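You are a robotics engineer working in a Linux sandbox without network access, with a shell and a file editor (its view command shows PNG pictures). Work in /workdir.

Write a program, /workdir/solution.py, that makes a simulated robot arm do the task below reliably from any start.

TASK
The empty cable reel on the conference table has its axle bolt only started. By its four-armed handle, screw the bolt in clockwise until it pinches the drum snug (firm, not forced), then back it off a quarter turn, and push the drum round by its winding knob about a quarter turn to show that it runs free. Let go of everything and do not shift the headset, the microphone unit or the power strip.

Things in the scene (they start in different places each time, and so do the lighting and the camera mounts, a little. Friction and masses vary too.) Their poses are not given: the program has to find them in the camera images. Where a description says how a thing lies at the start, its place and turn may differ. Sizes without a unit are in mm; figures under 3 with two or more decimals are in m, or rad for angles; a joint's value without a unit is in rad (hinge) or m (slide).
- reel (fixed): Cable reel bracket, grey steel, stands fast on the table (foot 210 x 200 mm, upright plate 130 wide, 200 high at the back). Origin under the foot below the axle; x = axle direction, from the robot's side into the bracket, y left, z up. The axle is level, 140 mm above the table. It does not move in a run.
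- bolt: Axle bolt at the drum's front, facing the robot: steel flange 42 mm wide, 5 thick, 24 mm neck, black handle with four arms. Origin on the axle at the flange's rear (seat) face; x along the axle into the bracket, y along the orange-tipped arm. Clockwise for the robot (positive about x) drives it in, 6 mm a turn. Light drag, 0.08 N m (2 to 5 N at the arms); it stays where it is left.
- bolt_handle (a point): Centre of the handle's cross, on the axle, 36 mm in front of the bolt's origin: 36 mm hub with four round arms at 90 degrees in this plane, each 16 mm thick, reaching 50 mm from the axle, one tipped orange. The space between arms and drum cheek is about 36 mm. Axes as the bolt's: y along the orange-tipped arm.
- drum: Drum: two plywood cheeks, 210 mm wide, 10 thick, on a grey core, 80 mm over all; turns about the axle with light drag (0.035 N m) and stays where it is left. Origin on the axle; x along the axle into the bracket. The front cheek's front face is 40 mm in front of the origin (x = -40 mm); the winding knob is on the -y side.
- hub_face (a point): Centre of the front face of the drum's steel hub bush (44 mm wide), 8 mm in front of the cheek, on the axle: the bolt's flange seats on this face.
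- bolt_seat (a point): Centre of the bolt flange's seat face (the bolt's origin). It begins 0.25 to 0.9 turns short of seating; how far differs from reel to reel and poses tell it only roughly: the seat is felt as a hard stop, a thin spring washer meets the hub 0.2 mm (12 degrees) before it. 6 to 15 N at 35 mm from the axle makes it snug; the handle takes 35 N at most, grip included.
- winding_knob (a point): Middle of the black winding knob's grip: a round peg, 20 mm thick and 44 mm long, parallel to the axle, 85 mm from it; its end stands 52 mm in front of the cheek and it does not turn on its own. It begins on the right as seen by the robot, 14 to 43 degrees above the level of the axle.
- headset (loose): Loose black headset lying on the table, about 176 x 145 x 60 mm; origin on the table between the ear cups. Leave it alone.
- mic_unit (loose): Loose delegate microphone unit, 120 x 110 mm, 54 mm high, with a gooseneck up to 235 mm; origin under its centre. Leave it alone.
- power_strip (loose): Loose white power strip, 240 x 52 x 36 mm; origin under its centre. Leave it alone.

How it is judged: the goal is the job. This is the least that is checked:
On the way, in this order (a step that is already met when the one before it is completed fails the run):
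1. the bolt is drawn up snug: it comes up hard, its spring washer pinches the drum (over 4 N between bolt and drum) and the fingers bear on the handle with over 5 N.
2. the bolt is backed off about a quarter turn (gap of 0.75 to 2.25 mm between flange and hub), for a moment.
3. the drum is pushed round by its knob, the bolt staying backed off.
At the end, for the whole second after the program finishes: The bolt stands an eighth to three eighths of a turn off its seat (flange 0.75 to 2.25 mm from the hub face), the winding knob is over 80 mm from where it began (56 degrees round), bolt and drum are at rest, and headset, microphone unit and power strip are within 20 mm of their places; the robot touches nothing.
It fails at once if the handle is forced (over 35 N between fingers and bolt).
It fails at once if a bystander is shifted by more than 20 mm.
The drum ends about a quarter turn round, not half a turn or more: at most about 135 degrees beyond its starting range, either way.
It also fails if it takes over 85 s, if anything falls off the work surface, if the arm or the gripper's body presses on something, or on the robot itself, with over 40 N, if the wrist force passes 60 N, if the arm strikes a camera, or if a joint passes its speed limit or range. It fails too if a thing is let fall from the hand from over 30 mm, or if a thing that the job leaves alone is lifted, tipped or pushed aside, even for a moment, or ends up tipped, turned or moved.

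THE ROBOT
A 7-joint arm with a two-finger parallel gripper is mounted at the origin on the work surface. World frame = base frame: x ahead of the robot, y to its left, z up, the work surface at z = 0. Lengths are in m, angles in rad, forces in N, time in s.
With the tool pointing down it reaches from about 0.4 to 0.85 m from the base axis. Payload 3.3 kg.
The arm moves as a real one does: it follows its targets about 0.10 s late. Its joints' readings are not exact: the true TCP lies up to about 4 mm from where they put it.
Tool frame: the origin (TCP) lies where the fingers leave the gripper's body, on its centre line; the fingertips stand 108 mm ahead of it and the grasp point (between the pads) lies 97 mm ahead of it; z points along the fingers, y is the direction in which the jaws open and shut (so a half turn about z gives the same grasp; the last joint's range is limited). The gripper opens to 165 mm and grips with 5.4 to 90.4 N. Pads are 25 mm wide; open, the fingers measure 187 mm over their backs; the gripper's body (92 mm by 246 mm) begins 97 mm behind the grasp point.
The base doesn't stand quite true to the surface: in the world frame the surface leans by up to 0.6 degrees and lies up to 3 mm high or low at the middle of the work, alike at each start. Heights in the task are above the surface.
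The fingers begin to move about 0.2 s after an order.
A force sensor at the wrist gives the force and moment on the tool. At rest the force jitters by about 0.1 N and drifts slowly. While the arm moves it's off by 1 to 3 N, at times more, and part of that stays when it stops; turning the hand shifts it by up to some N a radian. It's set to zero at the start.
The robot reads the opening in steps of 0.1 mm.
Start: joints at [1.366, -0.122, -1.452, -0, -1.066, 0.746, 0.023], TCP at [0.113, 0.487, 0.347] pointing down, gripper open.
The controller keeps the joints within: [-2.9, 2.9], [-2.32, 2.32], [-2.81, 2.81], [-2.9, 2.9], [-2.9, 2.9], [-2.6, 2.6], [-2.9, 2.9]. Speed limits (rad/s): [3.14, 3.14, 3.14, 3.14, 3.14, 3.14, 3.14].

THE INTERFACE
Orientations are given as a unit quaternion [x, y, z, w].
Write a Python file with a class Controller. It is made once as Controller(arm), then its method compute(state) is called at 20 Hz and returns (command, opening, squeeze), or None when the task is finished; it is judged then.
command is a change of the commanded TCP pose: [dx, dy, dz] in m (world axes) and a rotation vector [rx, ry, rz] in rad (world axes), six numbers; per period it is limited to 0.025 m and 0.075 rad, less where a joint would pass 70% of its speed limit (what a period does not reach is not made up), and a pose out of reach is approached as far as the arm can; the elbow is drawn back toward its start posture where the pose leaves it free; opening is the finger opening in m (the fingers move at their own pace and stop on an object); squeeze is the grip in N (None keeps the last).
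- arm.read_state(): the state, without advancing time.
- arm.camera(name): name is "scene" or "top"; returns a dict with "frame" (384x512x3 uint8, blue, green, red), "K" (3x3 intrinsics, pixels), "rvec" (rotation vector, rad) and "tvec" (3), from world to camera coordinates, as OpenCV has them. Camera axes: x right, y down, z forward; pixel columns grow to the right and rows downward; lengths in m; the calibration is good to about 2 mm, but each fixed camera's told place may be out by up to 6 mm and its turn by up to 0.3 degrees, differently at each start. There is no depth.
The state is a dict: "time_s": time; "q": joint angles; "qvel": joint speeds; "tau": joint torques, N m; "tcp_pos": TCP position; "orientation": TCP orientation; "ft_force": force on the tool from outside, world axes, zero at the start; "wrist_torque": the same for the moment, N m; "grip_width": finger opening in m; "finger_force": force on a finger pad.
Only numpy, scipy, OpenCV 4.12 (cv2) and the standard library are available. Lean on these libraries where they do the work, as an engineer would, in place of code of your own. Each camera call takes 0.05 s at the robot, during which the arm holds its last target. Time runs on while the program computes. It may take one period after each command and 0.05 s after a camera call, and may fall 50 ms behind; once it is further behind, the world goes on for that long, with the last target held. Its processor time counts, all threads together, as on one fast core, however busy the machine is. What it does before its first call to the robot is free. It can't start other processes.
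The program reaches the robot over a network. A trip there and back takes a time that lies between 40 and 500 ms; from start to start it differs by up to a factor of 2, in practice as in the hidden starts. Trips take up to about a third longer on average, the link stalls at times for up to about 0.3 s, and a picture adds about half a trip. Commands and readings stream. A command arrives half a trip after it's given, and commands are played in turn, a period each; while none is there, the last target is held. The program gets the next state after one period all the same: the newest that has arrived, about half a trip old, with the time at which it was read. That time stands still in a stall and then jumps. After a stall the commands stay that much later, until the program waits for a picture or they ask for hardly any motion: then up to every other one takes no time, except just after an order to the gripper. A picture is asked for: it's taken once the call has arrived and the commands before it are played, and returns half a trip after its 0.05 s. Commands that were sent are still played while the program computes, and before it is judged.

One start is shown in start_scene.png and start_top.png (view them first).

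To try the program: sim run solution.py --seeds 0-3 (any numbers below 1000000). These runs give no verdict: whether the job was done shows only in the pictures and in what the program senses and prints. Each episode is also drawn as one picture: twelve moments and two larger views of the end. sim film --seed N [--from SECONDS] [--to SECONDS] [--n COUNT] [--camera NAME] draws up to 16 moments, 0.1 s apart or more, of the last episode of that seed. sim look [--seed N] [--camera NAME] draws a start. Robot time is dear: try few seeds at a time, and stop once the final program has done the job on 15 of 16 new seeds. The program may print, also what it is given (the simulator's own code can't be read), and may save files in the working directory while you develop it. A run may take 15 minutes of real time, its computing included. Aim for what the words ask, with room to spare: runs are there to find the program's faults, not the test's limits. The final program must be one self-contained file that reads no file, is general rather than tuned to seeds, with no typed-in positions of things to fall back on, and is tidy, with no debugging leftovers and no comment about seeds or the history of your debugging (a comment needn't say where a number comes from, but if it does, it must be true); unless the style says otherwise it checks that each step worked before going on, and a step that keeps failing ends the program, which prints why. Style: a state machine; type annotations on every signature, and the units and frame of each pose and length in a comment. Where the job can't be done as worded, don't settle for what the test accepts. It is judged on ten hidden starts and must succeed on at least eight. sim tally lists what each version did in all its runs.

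View /workdir/start_scene.png

View /workdir/start_top.png

```bash
cd /workdir; ls -la; sim --help; sim run --help; sim look --help; sim film --help; nproc; python3 -V
```

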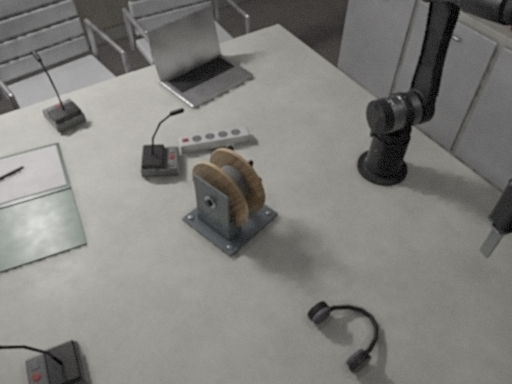

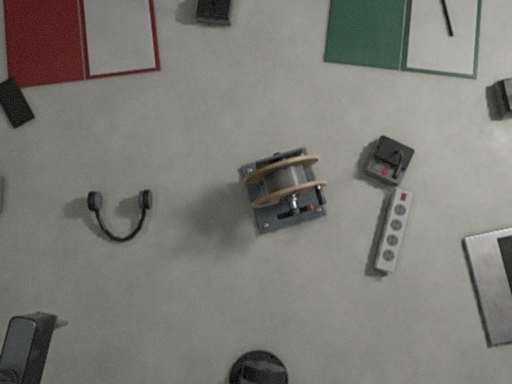

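```text
total 512
drwxr-xr-x  3 agent agent   4096 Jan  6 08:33 .
drwxr-xr-x 23 root  root    4096 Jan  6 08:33 ..
drwxr-xr-x  2 agent agent   4096 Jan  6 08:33 pics
-rw-r--r--  1 agent agent 252069 Jan  1  1970 start_scene.png
-rw-r--r--  1 agent agent 256137 Jan  1  1970 start_top.png
usage: sim [-h] {run,look,film,tally} ...

positional arguments:
  {run,look,film,tally}

options:
  -h, --help            show this help message and exit
usage: sim run [-h] [--seeds SEEDS] [--film] program

positional arguments:
  program

options:
  -h, --help     show this help message and exit
  --seeds SEEDS
  --film
usage: sim look [-h] [--seed SEED] [--camera CAMERA]

options:
  -h, --help       show this help message and exit
  --seed SEED
  --camera CAMERA
usage: sim film [-h] [--seed SEED] [--from START] [--to STOP] [--n N]
                [--camera CAMERA]

options:
  -h, --help       show this help message and exit
  --seed SEED
  --from START
  --to STOP
  --n N
  --camera CAMERA
4
Python 3.13.15
```

```bash
cd /workdir; sim look --seed 1; sim look --seed 2 --camera top; ls -la pics; sim tally; python3 -c "import cv2,scipy,numpy;print(cv2.__version__,scipy.__version__,numpy.__version__)"; pip list 2>/dev/null
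```

```text
picture: /workdir/pics/look_1.png
picture: /workdir/pics/look_2.png
total 512
drwxr-xr-x 2 agent agent   4096 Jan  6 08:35 .
drwxr-xr-x 3 agent agent   4096 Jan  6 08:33 ..
-rw-r--r-- 1 agent agent 256219 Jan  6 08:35 look_1.png
-rw-r--r-- 1 agent agent 255691 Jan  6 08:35 look_2.png
no runs yet
4.12.0 1.16.1 2.3.5
```

```bash
cd /workdir; mkdir -p dev data; cat > dev/cap.py <<'E'
import numpy as np, pickle, time
class Controller:
    def __init__(s, arm):
        s.arm=arm
    def compute(s, st):
        out={'st':st}
        for n in ('top','scene'):
            out[n]=[s.arm.camera(n) for _ in range(3)]
        print(st); print(s.arm.read_state()['time_s'])
        for n in ('top','scene'):
            c=out[n][0]; print(n,c['K'],c['rvec'],c['tvec'])
        pickle.dump(out,open('/workdir/data/cap_%d.pkl'%int(time.time()*1000),'wb'))
        return None
E
sim run dev/cap.py --seeds 0-5; ls data pics
```

```text
seed 0: ran (2.03 s)
  peaks (forces smoothed over 0.04 s; joint_speed as a share of its limit): {'wrist_N': 0.1, 'joint_speed': 0.0}
  printed:
    {'time_s': 0.0, 'q': array([ 1.36577693, -0.12011434, -1.45445918,  0.00177716, -1.06712247,
            0.74381116,  0.02325734]), 'qvel': array([-1.04207847e-03,  4.48398796e-04, -1.71815407e-03,  4.53855299e-05,
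            1.01041492e-03,  1.23110126e-03,  2.42863336e-04]), 'tau': array([ -0.03782343, -22.89665306,  26.60367195,  -1.15337093,
             2.45778847,   0.10656984,   0.03638376]), 'tcp_pos': array([0.11241841, 0.48690502, 0.34397874]), 'orientation': array([-6.22135886e-01,  7.82906634e-01, -5.16024286e-04, -1.96865130e-03]), 'ft_force': array([0., 0., 0.]), 'wrist_torque': array([-0.00364435, -0.0023573 , -0.00548168]), 'finger_force': 0.0, 'grip_width': 0.165279}
    0.7083
    top [[523.0757326    0.         251.50303168]
     [  0.         523.0757326  188.99514822]
     [  0.           0.           1.        ]] [ 2.13890304 -2.15545015  0.14385074] [-0.00579092  0.53552003  1.47434183]
    scene [[476.48252617   0.         253.9830601 ]
     [  0.         476.48252617 195.86765946]
     [  0.           0.           1.        ]] [ 0.82300019  2.66581711 -0.91812257] [ 0.41110283 -0.14917493  1.60299953]
seed 1: ran (2.38 s)
  peaks (forces smoothed over 0.04 s; joint_speed as a share of its limit): {'wrist_N': 0.1, 'joint_speed': 0.0}
  printed:
    {'time_s': 0.0, 'q': array([ 1.36579738, -0.12009561, -1.45448769,  0.00175681, -1.0671167 ,
            0.74386523,  0.02321693]), 'qvel': array([-0.00091877,  0.00076156, -0.00010937,  0.00077487,  0.00111626,
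            0.00059104,  0.00048445]), 'tau': array([ -0.03253927, -22.85733389,  26.62257411,  -1.10656585,
             2.49281349,   0.12167116,   0.03576812]), 'tcp_pos': array([0.11241239, 0.48688832, 0.34395486]), 'orientation': array([-6.22157776e-01,  7.82889135e-01, -5.54175748e-04, -1.99903491e-03]), 'ft_force': array([0., 0., 0.]), 'wrist_torque': array([ 0.00540938, -0.0123764 ,  0.00366169]), 'finger_force': 0.0, 'grip_width': 0.165279}
    1.0333
    top [[523.0757326    0.         251.50303168]
     [  0.         523.0757326  188.99514822]
     [  0.           0.           1.        ]] [ 2.11965759 -2.16475489  0.14622775] [0.01531954 0.52915527 1.49519393]
    scene [[476.48252617   0.         253.9830601 ]
     [  0.         476.48252617 195.86765946]
     [  0.           0.           1.        ]] [ 0.85353123  2.65116873 -0.91683877] [ 0.40562778 -0.16418892  1.56846989]
seed 2: ran (2.14 s)
  peaks (forces smoothed over 0.04 s; joint_speed as a share of its limit): {'wrist_N': 0.1, 'joint_speed': 0.0}
  printed:
    {'time_s': 0.0, 'q': array([ 1.36582489, -0.12009491, -1.45447454,  0.00177526, -1.06713894,
            0.74388163,  0.02323056]), 'qvel': array([ 0.0003268 ,  0.001098  , -0.00051447, -0.00056936,  0.00101217,
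            0.00016078,  0.00022379]), 'tau': array([-3.85327659e-02, -2.28934244e+01,  2.65638085e+01, -1.15379981e+00,
            2.46856038e+00,  1.09238376e-01, -6.14614717e-03]), 'tcp_pos': array([0.11239032, 0.48688402, 0.34395929]), 'orientation': array([-6.22164915e-01,  7.82883420e-01, -5.55718352e-04, -2.01481833e-03]), 'ft_force': array([0., 0., 0.]), 'wrist_torque': array([ 0.00136233,  0.00710738, -0.00387094]), 'finger_force': 0.0, 'grip_width': 0.165279}
    0.8083
    top [[523.0757326    0.         251.50303168]
     [  0.         523.0757326  188.99514822]
     [  0.           0.           1.        ]] [ 2.16855072 -2.14019397  0.16918624] [-0.01821947  0.53735131  1.5019011 ]
    scene [[476.48252617   0.         253.9830601 ]
     [  0.         476.48252617 195.86765946]
     [  0.           0.           1.        ]] [ 0.85721473  2.65676928 -0.94849707] [ 0.42957062 -0.15937676  1.60105318]
seed 3: ran (2.33 s)
  peaks (forces smoothed over 0.04 s; joint_speed as a share of its limit): {'wrist_N': 0.1, 'joint_speed': 0.0}
  printed:
    {'time_s': 0.0, 'q': array([ 1.36580507, -0.12009859, -1.45449496,  0.00177293, -1.06708918,
            0.74385446,  0.02323701]), 'qvel': array([-0.00011335,  0.00126442, -0.00118621, -0.00037303,  0.00060364,
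           -0.00056209,  0.00011382]), 'tau': array([ 1.38644407e-03, -2.28766338e+01,  2.65843366e+01, -1.18970815e+00,
            2.46753815e+00,  1.32060211e-01,  4.39742027e-02]), 'tcp_pos': array([0.11240488, 0.48690107, 0.34395456]), 'orientation': array([-6.22154420e-01,  7.82891835e-01, -5.37303824e-04, -1.99098267e-03]), 'ft_force': array([0., 0., 0.]), 'wrist_torque': array([-0.00360018, -0.00500489, -0.00765335]), 'finger_force': 0.0, 'grip_width': 0.165279}
    0.9833
    top [[523.0757326    0.         251.50303168]
     [  0.         523.0757326  188.99514822]
     [  0.           0.           1.        ]] [ 2.17880804 -2.13009585  0.1132854 ] [0.0041321  0.51465585 1.51149862]
    scene [[476.48252617   0.         253.9830601 ]
     [  0.         476.48252617 195.86765946]
     [  0.           0.           1.        ]] [ 0.84770861  2.65991103 -0.93238778] [ 0.4323849  -0.15699291  1.59483136]
seed 4: ran (2.33 s)
  peaks (forces smoothed over 0.04 s; joint_speed as a share of its limit): {'wrist_N': 0.1, 'joint_speed': 0.0}
  printed:
    {'time_s': 0.0, 'q': array([ 1.36580219, -0.12009475, -1.45448031,  0.00178932, -1.06711243,
            0.74385306,  0.02319264]), 'qvel': array([-0.00044265,  0.00042317, -0.00140692,  0.00024426,  0.00092704,
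           -0.00021794,  0.00011164]), 'tau': array([-2.44223977e-02, -2.29252456e+01,  2.65699681e+01, -1.14658913e+00,
            2.44965137e+00,  1.61001268e-01, -1.56712120e-02]), 'tcp_pos': array([0.1123994 , 0.48689819, 0.34395817]), 'orientation': array([-6.22172177e-01,  7.82877701e-01, -5.34675696e-04, -2.00033566e-03]), 'ft_force': array([0., 0., 0.]), 'wrist_torque': array([ 0.01421547, -0.01021014,  0.01526579]), 'finger_force': 0.0, 'grip_width': 0.165279}
    0.9833
    top [[523.0757326    0.         251.50303168]
     [  0.         523.0757326  188.99514822]
     [  0.           0.           1.        ]] [ 2.14692814 -2.12187677  0.13720795] [0.00776128 0.53813378 1.49370927]
    scene [[476.48252617   0.         253.9830601 ]
     [  0.         476.48252617 195.86765946]
     [  0.           0.           1.        ]] [ 0.87211654  2.63261612 -0.94436494] [ 0.38634797 -0.15361618  1.61553727]
seed 5: ran (2.05 s)
  peaks (forces smoothed over 0.04 s; joint_speed as a share of its limit): {'wrist_N': 0.1, 'joint_speed': 0.0}
  printed:
    {'time_s': 0.0, 'q': array([ 1.36580661, -0.12011643, -1.45448563,  0.00174176, -1.06710855,
            0.74382738,  0.02318645]), 'qvel': array([-6.12438341e-04,  5.01565198e-05, -7.63380930e-04,  3.22405010e-05,
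            9.75325030e-04, -1.11253920e-03, -3.77258725e-04]), 'tau': array([-8.02246890e-03, -2.29347956e+01,  2.66060047e+01, -1.20780654e+00,
            2.44255614e+00,  9.94735233e-02,  5.24293157e-02]), 'tcp_pos': array([0.11241578, 0.48689931, 0.34396738]), 'orientation': array([-6.22171967e-01,  7.82877948e-01, -5.37733288e-04, -1.96789911e-03]), 'ft_force': array([0., 0., 0.]), 'wrist_torque': array([-0.00120137,  0.00321569,  0.00515478]), 'finger_force': 0.0, 'grip_width': 0.165279}
    0.725
    top [[523.0757326    0.         251.50303168]
     [  0.         523.0757326  188.99514822]
     [  0.           0.           1.        ]] [ 2.13829319 -2.17200493  0.15316615] [1.18958183e-04 5.24093519e-01 1.48897009e+00]
    scene [[476.48252617   0.         253.9830601 ]
     [  0.         476.48252617 195.86765946]
     [  0.           0.           1.        ]] [ 0.77928201  2.67556231 -0.93011334] [ 0.44788204 -0.12662123  1.5844225 ]
6 run
data:
cap_1799224521616.pkl
cap_1799224521654.pkl
cap_1799224522152.pkl
cap_1799224522189.pkl
cap_1799224524732.pkl
cap_1799224524856.pkl

pics:
look_1.png
look_2.png
```

```bash
cd /workdir; cat > dev/view.py <<'E'
import numpy as np, pickle, glob, cv2
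tiles=[];full=[]
for f in sorted(glob.glob('data/cap_*.pkl')):
    d=pickle.load(open(f,'rb'))
    row=[]
    for n in ('top','scene'):
        c=d[n][0]; im=np.mean([x['frame'] for x in d[n]],0).astype(np.uint8)
        R=cv2.Rodrigues(c['rvec'])[0]; print(n,-R.T@c['tvec'], np.std(d[n][0]['frame'].astype(float)-d[n][1]['frame'])/1.41)
        if n=='top':
            full.append(im)
        hsv=cv2.cvtColor(im,cv2.COLOR_BGR2HSV)
        m=((hsv[...,0]>8)&(hsv[...,0]<25)&(hsv[...,1]>80)&(hsv[...,2]>70)).astype(np.uint8)
        m[:90]=0
        y,x=np.nonzero(m); cx,cy=int(np.median(x)),int(np.median(y))
        row.append(cv2.resize(im[cy-55:cy+55,cx-55:cx+55],None,fx=5,fy=5,interpolation=cv2.INTER_CUBIC))
    tiles.append(row)
cv2.imwrite('pics/t.png',np.vstack([np.hstack([t[0] for t in tiles[:3]]),np.hstack([t[0] for t in tiles[3:6]])]))
cv2.imwrite('pics/s.png',np.vstack([np.hstack([t[1] for t in tiles[:3]]),np.hstack([t[1] for t in tiles[3:6]])]))
cv2.imwrite('pics/f.png',np.vstack([np.hstack(full[:3]),np.hstack(full[3:6])]))
E
python3 dev/view.py
```

View /workdir/pics/t.png

View /workdir/pics/s.png

View /workdir/pics/f.png

```text
top [0.31922327 0.00992201 1.56294061] 2.5927403536665348
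scene [0.99626048 0.68069633 1.1477895 ] 2.1916914804885006
top [ 0.30796164 -0.00650651  1.55594414] 2.6307241642417996
scene [0.98076883 0.64962646 1.12590748] 2.3266174967407767
top [ 0.32637266 -0.01661629  1.53417856] 2.444332198291071
scene [0.97753958 0.67305216 1.16287719] 2.105577243129804
top [ 0.33330549 -0.00606776  1.56153336] 2.511786844722056
scene [0.99608136 0.66385438 1.14987383] 2.000544855341865
top [0.31973881 0.00480555 1.54578458] 2.7699033304826117
scene [0.98398887 0.66021288 1.15017858] 2.2252353956492463
top [ 0.310509   -0.01884067  1.55693441] 2.5164071184259154
scene [0.99275004 0.68884447 1.15011478] 2.1017117070216034
```

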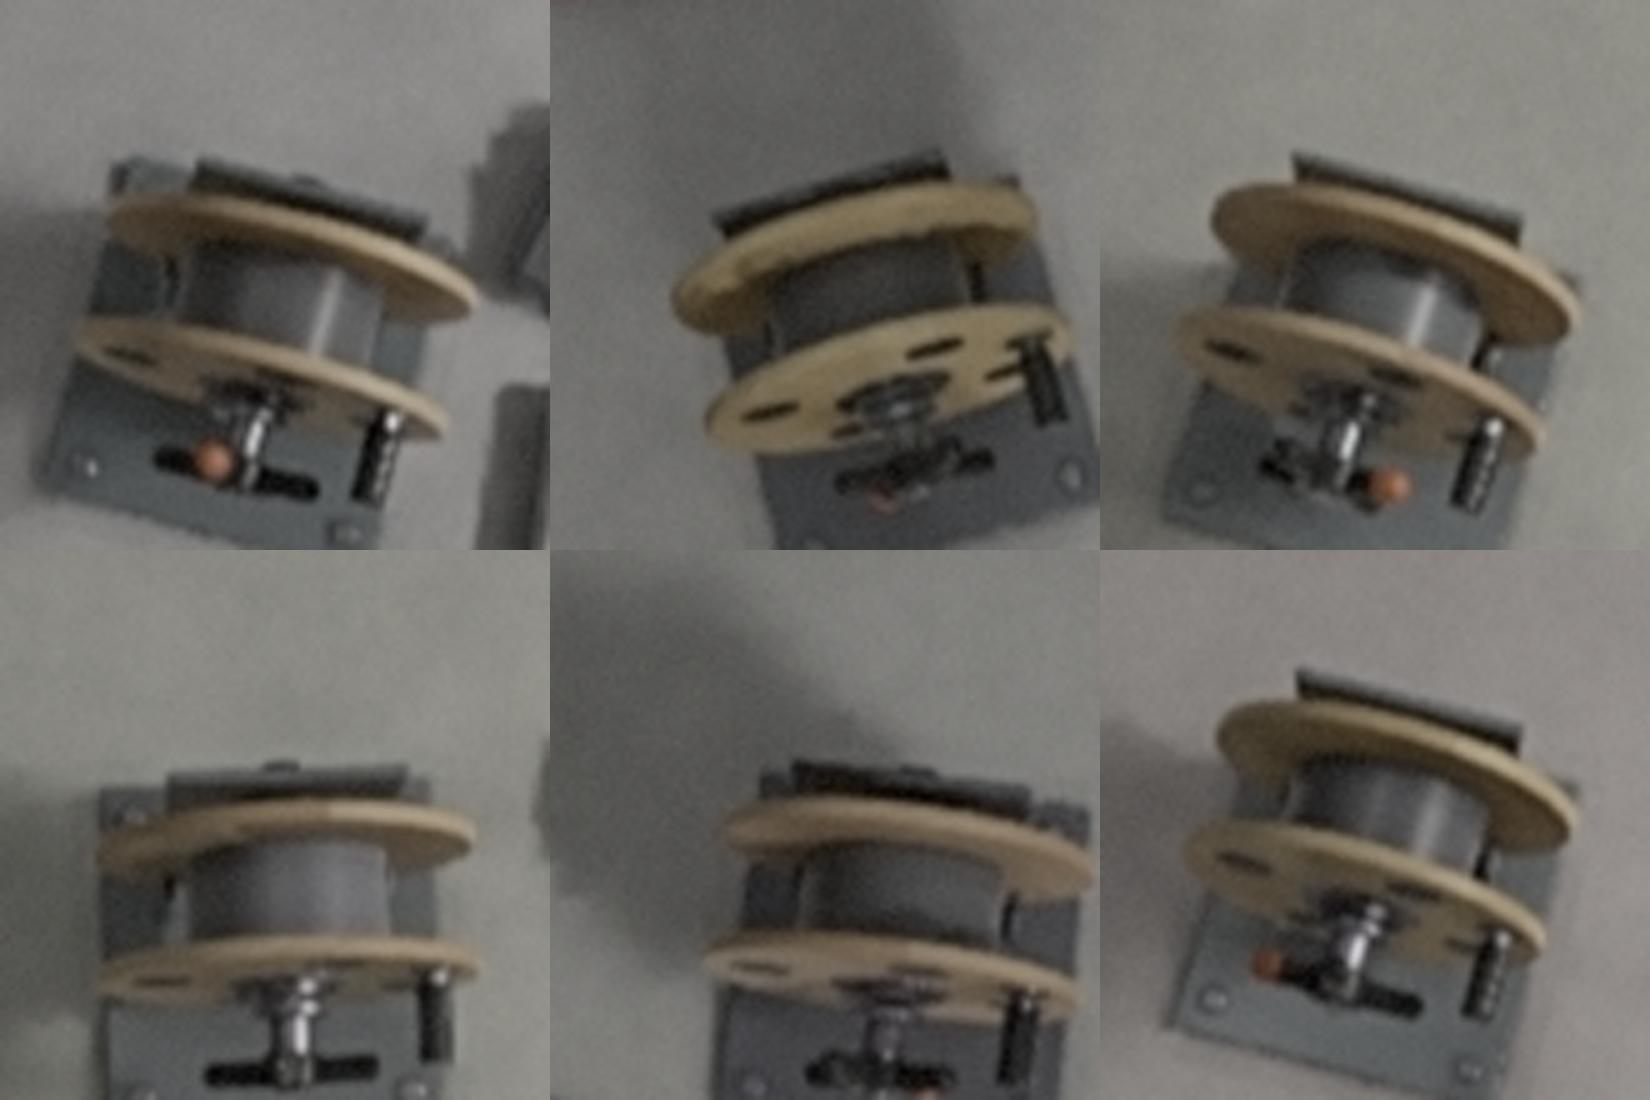

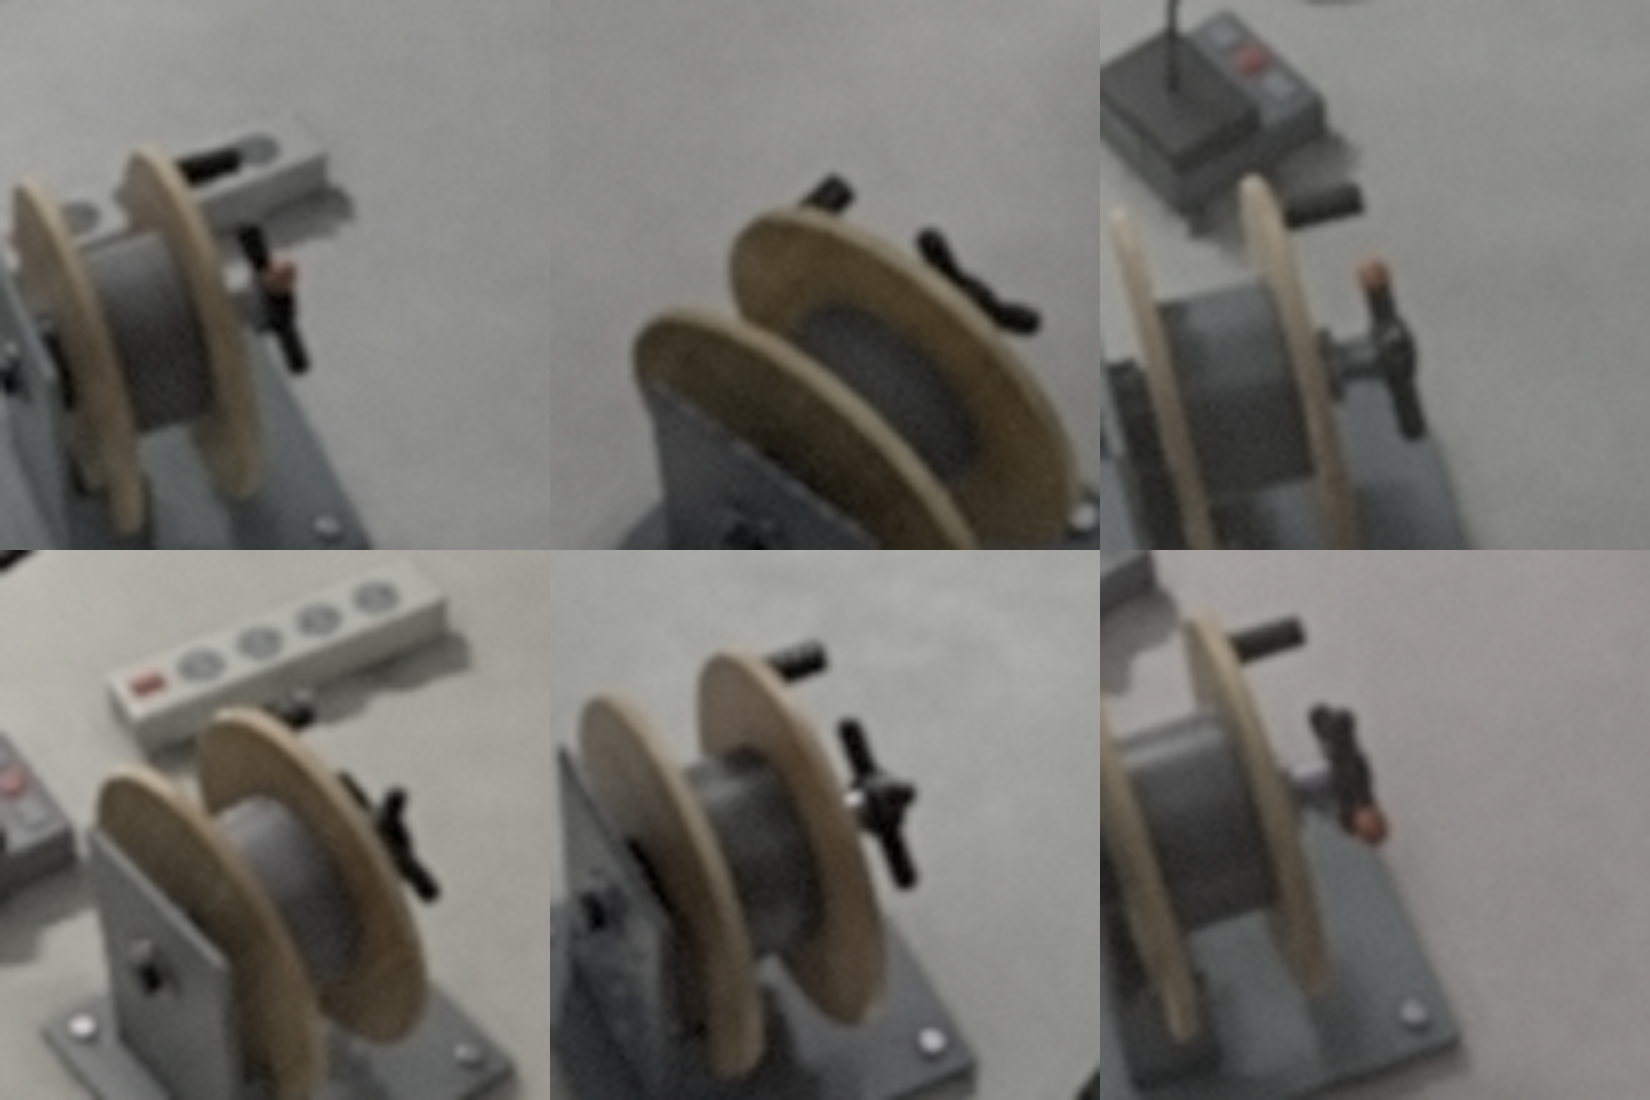

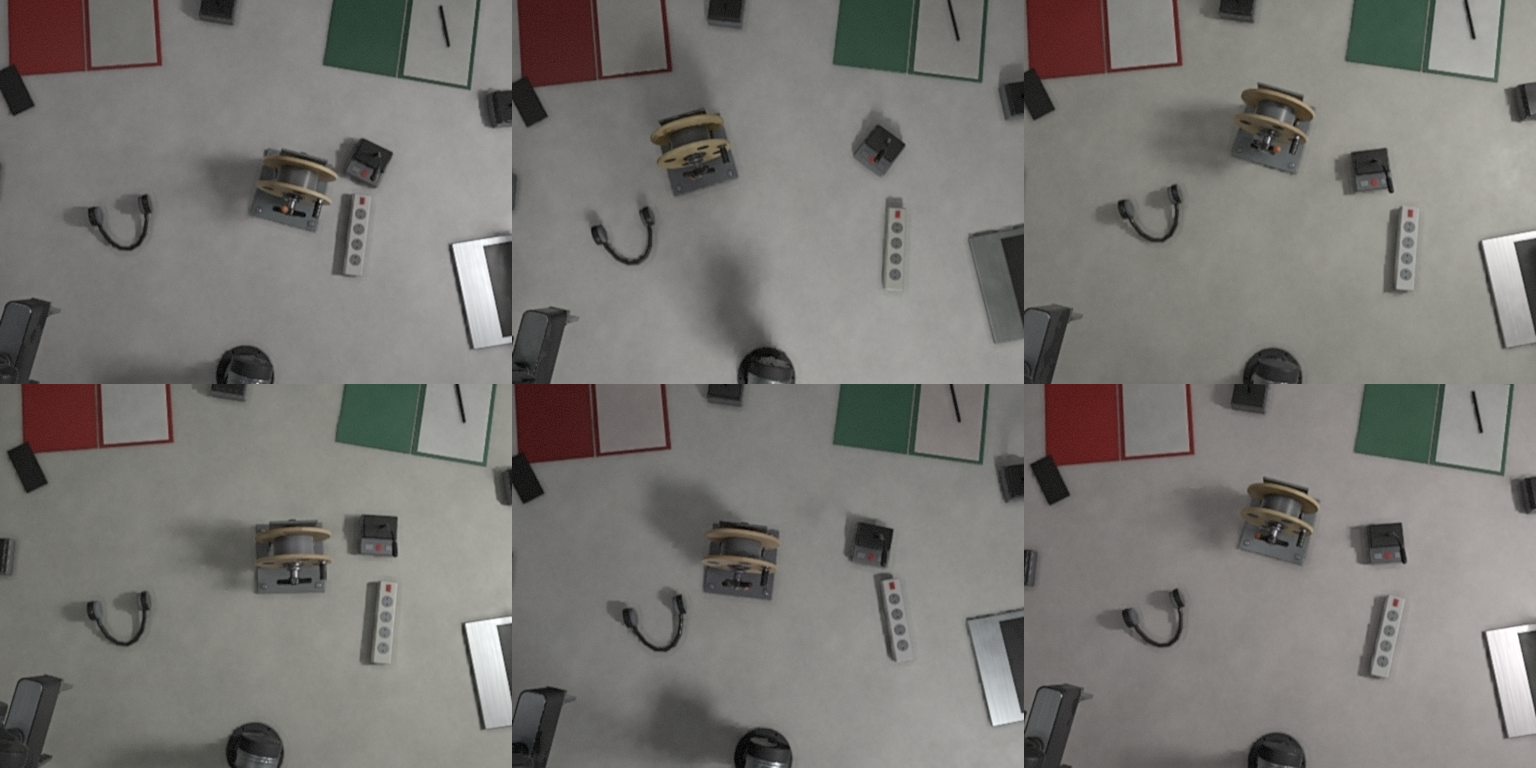

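```bash
cd /workdir; cat > dev/base.py <<'E'
import numpy as np, pickle, time
from scipy.spatial.transform import Rotation as Rot
class Base:
    def __init__(s, arm):
        s.arm=arm; s.g=None; s.log=[]; s.pics=[]; s.op=0.165; s.sq=10; s.tag=''
    def compute(s, st):
        s.st=st
        if s.g is None:
            s.p=np.array(st['tcp_pos']); s.R=Rot.from_quat(st['orientation']); s.g=s.run()
        try: c=next(s.g)
        except StopIteration:
            pickle.dump((s.log,s.pics),open('/workdir/data/%s.pkl'%s.name,'wb')); return None
        s.log.append(dict(st,p=s.p.copy(),R=s.R.as_quat(),op=s.op,sq=s.sq,tag=s.tag))
        return c,s.op,s.sq
    def wait(s,t):
        for _ in range(int(t*20)): yield np.zeros(6)
    def move(s,p,R=None,v=0.25,w=0.9,smooth=True):
        R=s.R if R is None else R
        dp=np.array(p)-s.p; dr=(R*s.R.inv()).as_rotvec()
        n=max(1,int(np.ceil(20*(1.5 if smooth else 1)*max(np.linalg.norm(dp)/v,np.linalg.norm(dr)/w))))
        u=np.linspace(0,1,n+1); u=3*u*u-2*u**3 if smooth else u
        for d in np.diff(u):
            s.p=s.p+dp*d; s.R=Rot.from_rotvec(dr*d)*s.R
            yield np.r_[dp*d,dr*d]
    def snap(s,n=1):
        s.pics.append((s.st,{k:[s.arm.camera(k) for _ in range(n)] for k in('top','scene')}))
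def down(yaw,pitch=0,roll=0):
    return Rot.from_euler('z',yaw)*Rot.from_euler('x',roll)*Rot.from_euler('y',-pitch)*Rot.from_matrix(np.diag([-1,1,-1.]))
E
cat dev/base.py > dev/e1.py; cat >> dev/e1.py <<'E'
class Controller(Base):
    name='e1'
    def run(s):
        print(s.R.as_matrix())
        yield from s.move([0.38,0.32,0.42],down(0.6))
        yield from s.move([0.45,0.0,0.42],down(0))
        yield from s.wait(1); print(s.st['q'],s.st['tcp_pos'],s.st['ft_force'])
        s.op=0.; s.sq=5.4; s.tag='close'
        yield from s.wait(3)
        s.op=0.08; s.tag='open'
        yield from s.wait(2)
        s.tag=''
        yield from s.move([0.45,0.0,0.42],down(0,0.6)); yield from s.wait(1); print(s.st['q'],s.st['tcp_pos'],s.st['ft_force'])
        yield from s.move([0.55,0.0,0.85],down(0,1.5)); yield from s.wait(1); print(s.st['q'],s.st['tcp_pos'],s.st['ft_force'])
        s.snap(3)
        s.op=0; yield from s.wait(2); s.snap(3)
        yield from s.move([0.55,0.0,0.85],down(0,1.5,1.57)*Rot.from_euler('z',0) if 0 else down(0,1.5)*Rot.from_euler('z',1.57)); yield from s.wait(1); s.snap(3); print(s.st['q'],s.st['tcp_pos'],s.st['ft_force'])
E
sim run dev/e1.py --seeds 0; ls pics
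```

```text
seed 0: ran (24.81 s)
  peaks (forces smoothed over 0.04 s; joint_speed as a share of its limit): {'wrist_N': 2.0, 'joint_speed': 0.28}
  printed:
    [[-0.22588613 -0.97415066 -0.00244047]
     [-0.97414659  0.22589335 -0.00325753]
     [ 0.00372461  0.00164154 -0.99999172]]
    [ 0.02795797 -0.21832709 -1.3826131  -0.00180533 -1.13869501  0.83549673
      0.02515704] [4.50371321e-01 3.13228155e-04 4.22552136e-01] [ 4.60245702 -5.38792998 -0.24337155]
    [ 0.05373792 -0.69310236 -1.82398101 -0.03249675 -1.03969318  0.36747484
      0.04939313] [4.50649748e-01 2.28554777e-04 4.22703899e-01] [ 3.70054077 -5.51282818  3.19758376]
    [ 0.07291479 -0.56769583 -1.40847092 -0.10383799 -0.65346163  0.14593485
      0.07733704] [5.50553412e-01 1.80182481e-04 8.52803710e-01] [-0.31526811 -5.55387258  6.32831756]
    [ 0.07631067 -0.56777271 -1.40962093 -0.11072951 -0.64072005  0.16416575
      1.65261281] [5.50514114e-01 2.17914625e-04 8.52507780e-01] [ -0.42286729 -11.24278667   0.61633118]
seed 0 drawn, picture: /workdir/pics/film_7_0.png
1 run
f.png
film_7_0.png
look_1.png
look_2.png
s.png
t.png
```

View /workdir/pics/film_7_0.png

```bash
cd /workdir; cat > dev/v1.py <<'E'
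import numpy as np,pickle,cv2
log,pics=pickle.load(open('data/e1.pkl','rb'))
for l in log:
    if l['tag']: print(l['tag'],round(l['time_s'],3),l['grip_width'],l['finger_force'],l['ft_force'].round(2))
T=[]
for st,p in pics:
    c=p['top'][0]; im=np.mean([x['frame'] for x in p['top']],0)
    im=(255*(im/255)**0.6).astype(np.uint8)
    uv=cv2.projectPoints(st['tcp_pos'][None],c['rvec'],c['tvec'],c['K'],None)[0].ravel().astype(int); print(uv)
    im=cv2.copyMakeBorder(im,150,150,150,150,0)
    T.append(cv2.resize(im[uv[1]+150-110:uv[1]+150+60,uv[0]+150-110:uv[0]+150+110],None,fx=3,fy=3,interpolation=cv2.INTER_CUBIC))
cv2.imwrite('pics/t.png',np.hstack(T))
E
python3 dev/v1.py
```

View /workdir/pics/t.png

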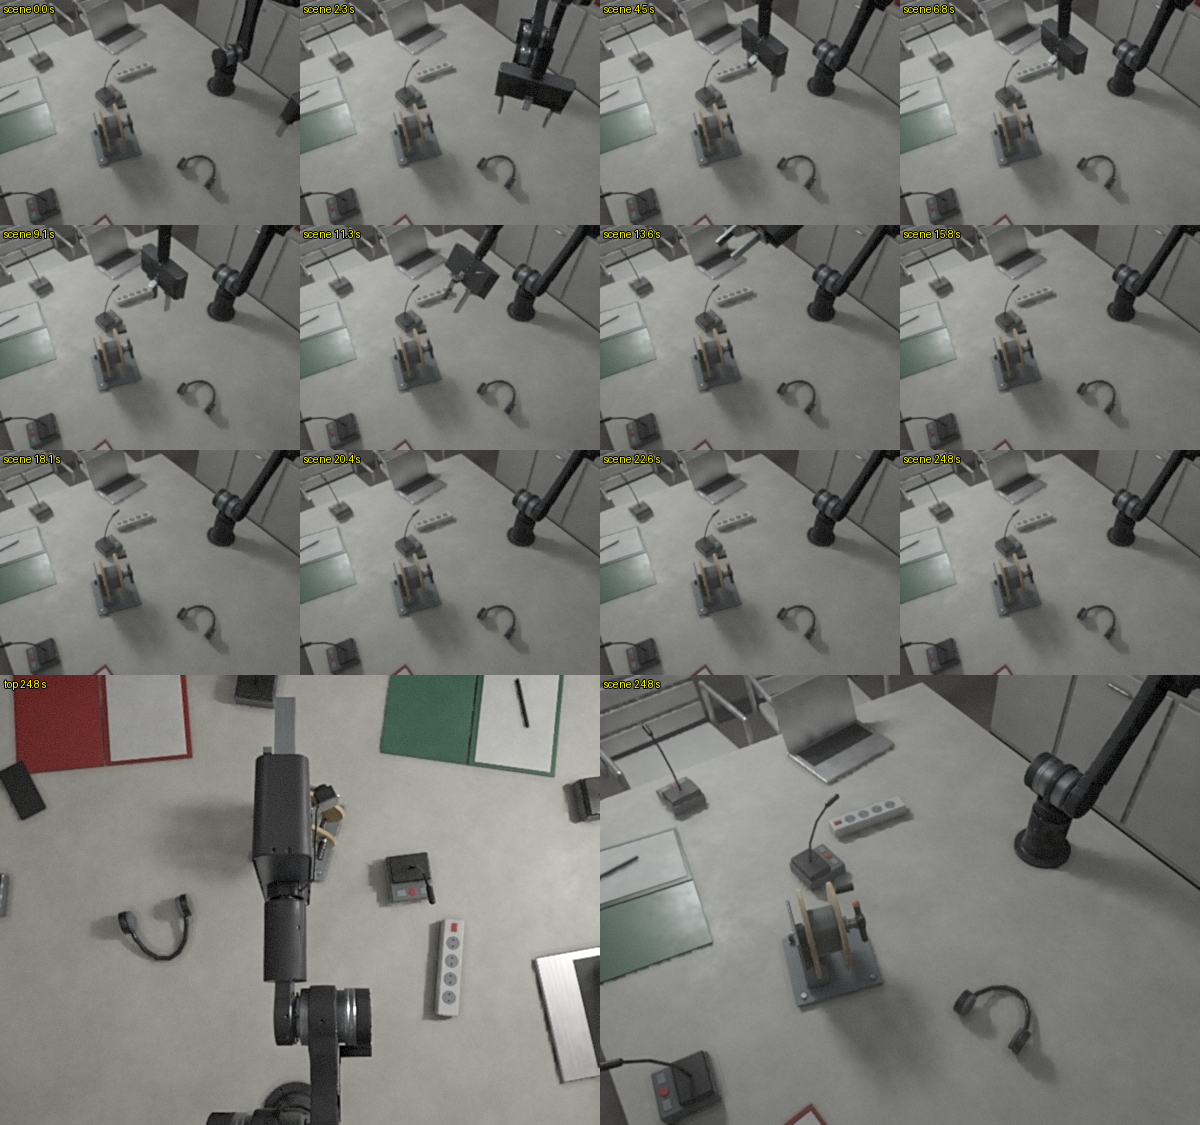

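```text
close 4.925 0.164946 0.0 [ 4.6  -5.39 -0.24]
close 4.975 0.164946 0.0 [ 4.6  -5.42 -0.4 ]
close 5.025 0.164946 0.0 [ 4.53 -5.31 -0.32]
close 5.075 0.164946 0.0 [ 4.65 -5.43 -0.3 ]
close 5.125 0.164946 0.0 [ 4.38 -5.38 -0.29]
close 5.175 0.164946 0.0 [ 4.5  -5.45 -0.22]
close 5.225 0.159285 0.0 [ 4.58 -5.33 -0.25]
close 5.275 0.148629 0.0 [ 4.53 -5.42 -0.19]
close 5.325 0.136308 0.0 [ 4.55 -5.35 -0.3 ]
close 5.375 0.123321 0.0 [ 4.57 -5.24 -0.12]
close 5.425 0.110223 0.0 [ 4.57 -5.4  -0.16]
close 5.475 0.097014 0.0 [ 4.53 -5.38 -0.13]
close 5.525 0.083805 0.0 [ 4.56 -5.49 -0.17]
close 5.575 0.070485 0.0 [ 4.63 -5.34 -0.32]
close 5.625 0.057276 0.0 [ 4.55 -5.25 -0.09]
close 5.675 0.044067 0.0 [ 4.71 -5.36 -0.08]
close 5.725 0.030747 0.0 [ 4.63 -5.44 -0.01]
close 5.775 0.017538 0.0 [ 4.63 -5.36  0.05]
close 5.825 0.006549 0.0 [ 4.59 -5.4  -0.17]
close 5.875 0.00222 0.0 [ 4.57 -5.45 -0.08]
close 5.925 0.000777 0.0 [ 4.67 -5.32 -0.11]
close 5.975 0.000444 0.0 [ 4.56 -5.32 -0.07]
close 6.025 0.000444 0.0 [ 4.64 -5.34 -0.08]
close 6.075 0.000444 0.0 [ 4.54 -5.43 -0.05]
close 6.125 0.000444 0.0 [ 4.59 -5.38 -0.1 ]
close 6.175 0.000444 0.0 [ 4.58 -5.38 -0.13]
close 6.225 0.000444 0.0 [ 4.52 -5.39 -0.25]
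close 6.275 0.000444 0.0 [ 4.6  -5.35 -0.04]
close 6.325 0.000444 0.0 [ 4.6  -5.51 -0.1 ]
close 6.375 0.000444 0.0 [ 4.68 -5.3  -0.27]
close 6.425 0.000444 0.0 [ 4.54 -5.39 -0.26]
close 6.475 0.000444 0.0 [ 4.53 -5.18  0.02]
close 6.525 0.000444 0.0 [ 4.53 -5.35 -0.21]
close 6.575 0.000444 0.0 [ 4.56 -5.38 -0.18]
close 6.625 0.000444 0.0 [ 4.45 -5.36 -0.09]
close 6.675 0.000444 0.0 [ 4.55 -5.36 -0.05]
close 6.725 0.000444 0.0 [ 4.7  -5.43 -0.05]
close 6.775 0.000444 0.0 [ 4.61 -5.46 -0.08]
close 6.825 0.000444 0.0 [ 4.67 -5.32 -0.07]
close 6.875 0.000444 0.0 [ 4.54 -5.46 -0.14]
close 6.925 0.000444 0.0 [ 4.56 -5.25 -0.22]
close 6.975 0.000444 0.0 [ 4.58 -5.31 -0.13]
close 7.025 0.000444 0.0 [ 4.65 -5.33 -0.19]
close 7.075 0.000444 0.0 [ 4.6  -5.35 -0.11]
close 7.125 0.000444 0.0 [ 4.54 -5.5  -0.13]
close 7.175 0.000444 0.0 [ 4.51 -5.25 -0.22]
close 7.225 0.000444 0.0 [ 4.55 -5.34 -0.09]
close 7.275 0.000444 0.0 [ 4.63 -5.32 -0.22]
close 7.325 0.000444 0.0 [ 4.66 -5.31 -0.05]
close 7.375 0.000444 0.0 [ 4.8  -5.34 -0.16]
close 7.425 0.000444 0.0 [ 4.54 -5.34 -0.25]
close 7.475 0.000444 0.0 [ 4.63 -5.34 -0.21]
close 7.525 0.000444 0.0 [ 4.59 -5.38 -0.16]
close 7.575 0.000444 0.0 [ 4.59 -5.32 -0.09]
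close 7.625 0.000444 0.0 [ 4.55 -5.33 -0.26]
close 7.675 0.000444 0.0 [ 4.58 -5.35 -0.07]
close 7.725 0.000444 0.0 [ 4.5  -5.43 -0.08]
close 7.775 0.000444 0.0 [ 4.6  -5.34 -0.11]
close 7.825 0.000444 0.0 [ 4.58 -5.36 -0.15]
close 7.875 0.000444 0.0 [ 4.62 -5.26 -0.26]
open 7.925 0.000444 0.0 [ 4.6  -5.33 -0.06]
open 7.975 0.000444 0.0 [ 4.54 -5.38 -0.16]
open 8.025 0.000444 0.0 [ 4.63 -5.46 -0.08]
open 8.075 0.000444 0.0 [ 4.72 -5.25 -0.12]
open 8.125 0.000444 0.0 [ 4.58 -5.34 -0.13]
open 8.175 0.000444 0.0 [ 4.69 -5.29 -0.1 ]
open 8.225 0.006216 0.0 [ 4.66 -5.45 -0.05]
open 8.275 0.016872 0.0 [ 4.71 -5.32 -0.2 ]
open 8.325 0.029193 0.0 [ 4.62 -5.55 -0.15]
open 8.375 0.04218 0.0 [ 4.69 -5.35 -0.37]
open 8.425 0.055278 0.0 [ 4.67 -5.4  -0.19]
open 8.475 0.068487 0.0 [ 4.62 -5.39 -0.03]
open 8.525 0.076035 0.0 [ 4.5  -5.37 -0.09]
open 8.575 0.078588 0.0 [ 4.59 -5.44 -0.11]
open 8.625 0.079476 0.0 [ 4.65 -5.43 -0.12]
open 8.675 0.079809 0.0 [ 4.56 -5.4  -0.17]
open 8.725 0.07992 0.0 [ 4.68 -5.36 -0.14]
open 8.775 0.080031 0.0 [ 4.79 -5.41 -0.15]
open 8.825 0.080031 0.0 [ 4.57 -5.39 -0.1 ]
open 8.875 0.080031 0.0 [ 4.61 -5.49 -0.22]
open 8.925 0.080031 0.0 [ 4.6  -5.4   0.01]
open 8.975 0.080031 0.0 [ 4.67 -5.52 -0.14]
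open 9.025 0.080031 0.0 [ 4.65 -5.39 -0.07]
open 9.075 0.080031 0.0 [ 4.64 -5.38 -0.06]
open 9.125 0.080031 0.0 [ 4.6  -5.29  0.03]
open 9.175 0.080031 0.0 [ 4.58 -5.41  0.01]
open 9.225 0.080031 0.0 [ 4.58 -5.5  -0.16]
open 9.275 0.080031 0.0 [ 4.62 -5.28  0.  ]
open 9.325 0.080031 0.0 [ 4.58 -5.33 -0.09]
open 9.375 0.080031 0.0 [ 4.7  -5.33 -0.06]
open 9.425 0.080031 0.0 [ 4.61 -5.36 -0.07]
open 9.45 0.080031 0.0 [ 4.63 -5.37 -0.16]
open 9.525 0.080031 0.0 [ 4.68 -5.39 -0.12]
open 9.575 0.080031 0.0 [ 4.63 -5.39 -0.12]
open 9.625 0.080031 0.0 [ 4.67 -5.31  0.05]
open 9.675 0.080031 0.0 [ 4.52 -5.49 -0.1 ]
open 9.725 0.080031 0.0 [ 4.53 -5.38 -0.17]
open 9.775 0.080031 0.0 [ 4.55 -5.45  0.01]
open 9.825 0.080031 0.0 [ 4.7  -5.48 -0.14]
open 9.875 0.080031 0.0 [ 4.61 -5.36 -0.09]
[240  94]
[240  94]
[240  94]
```

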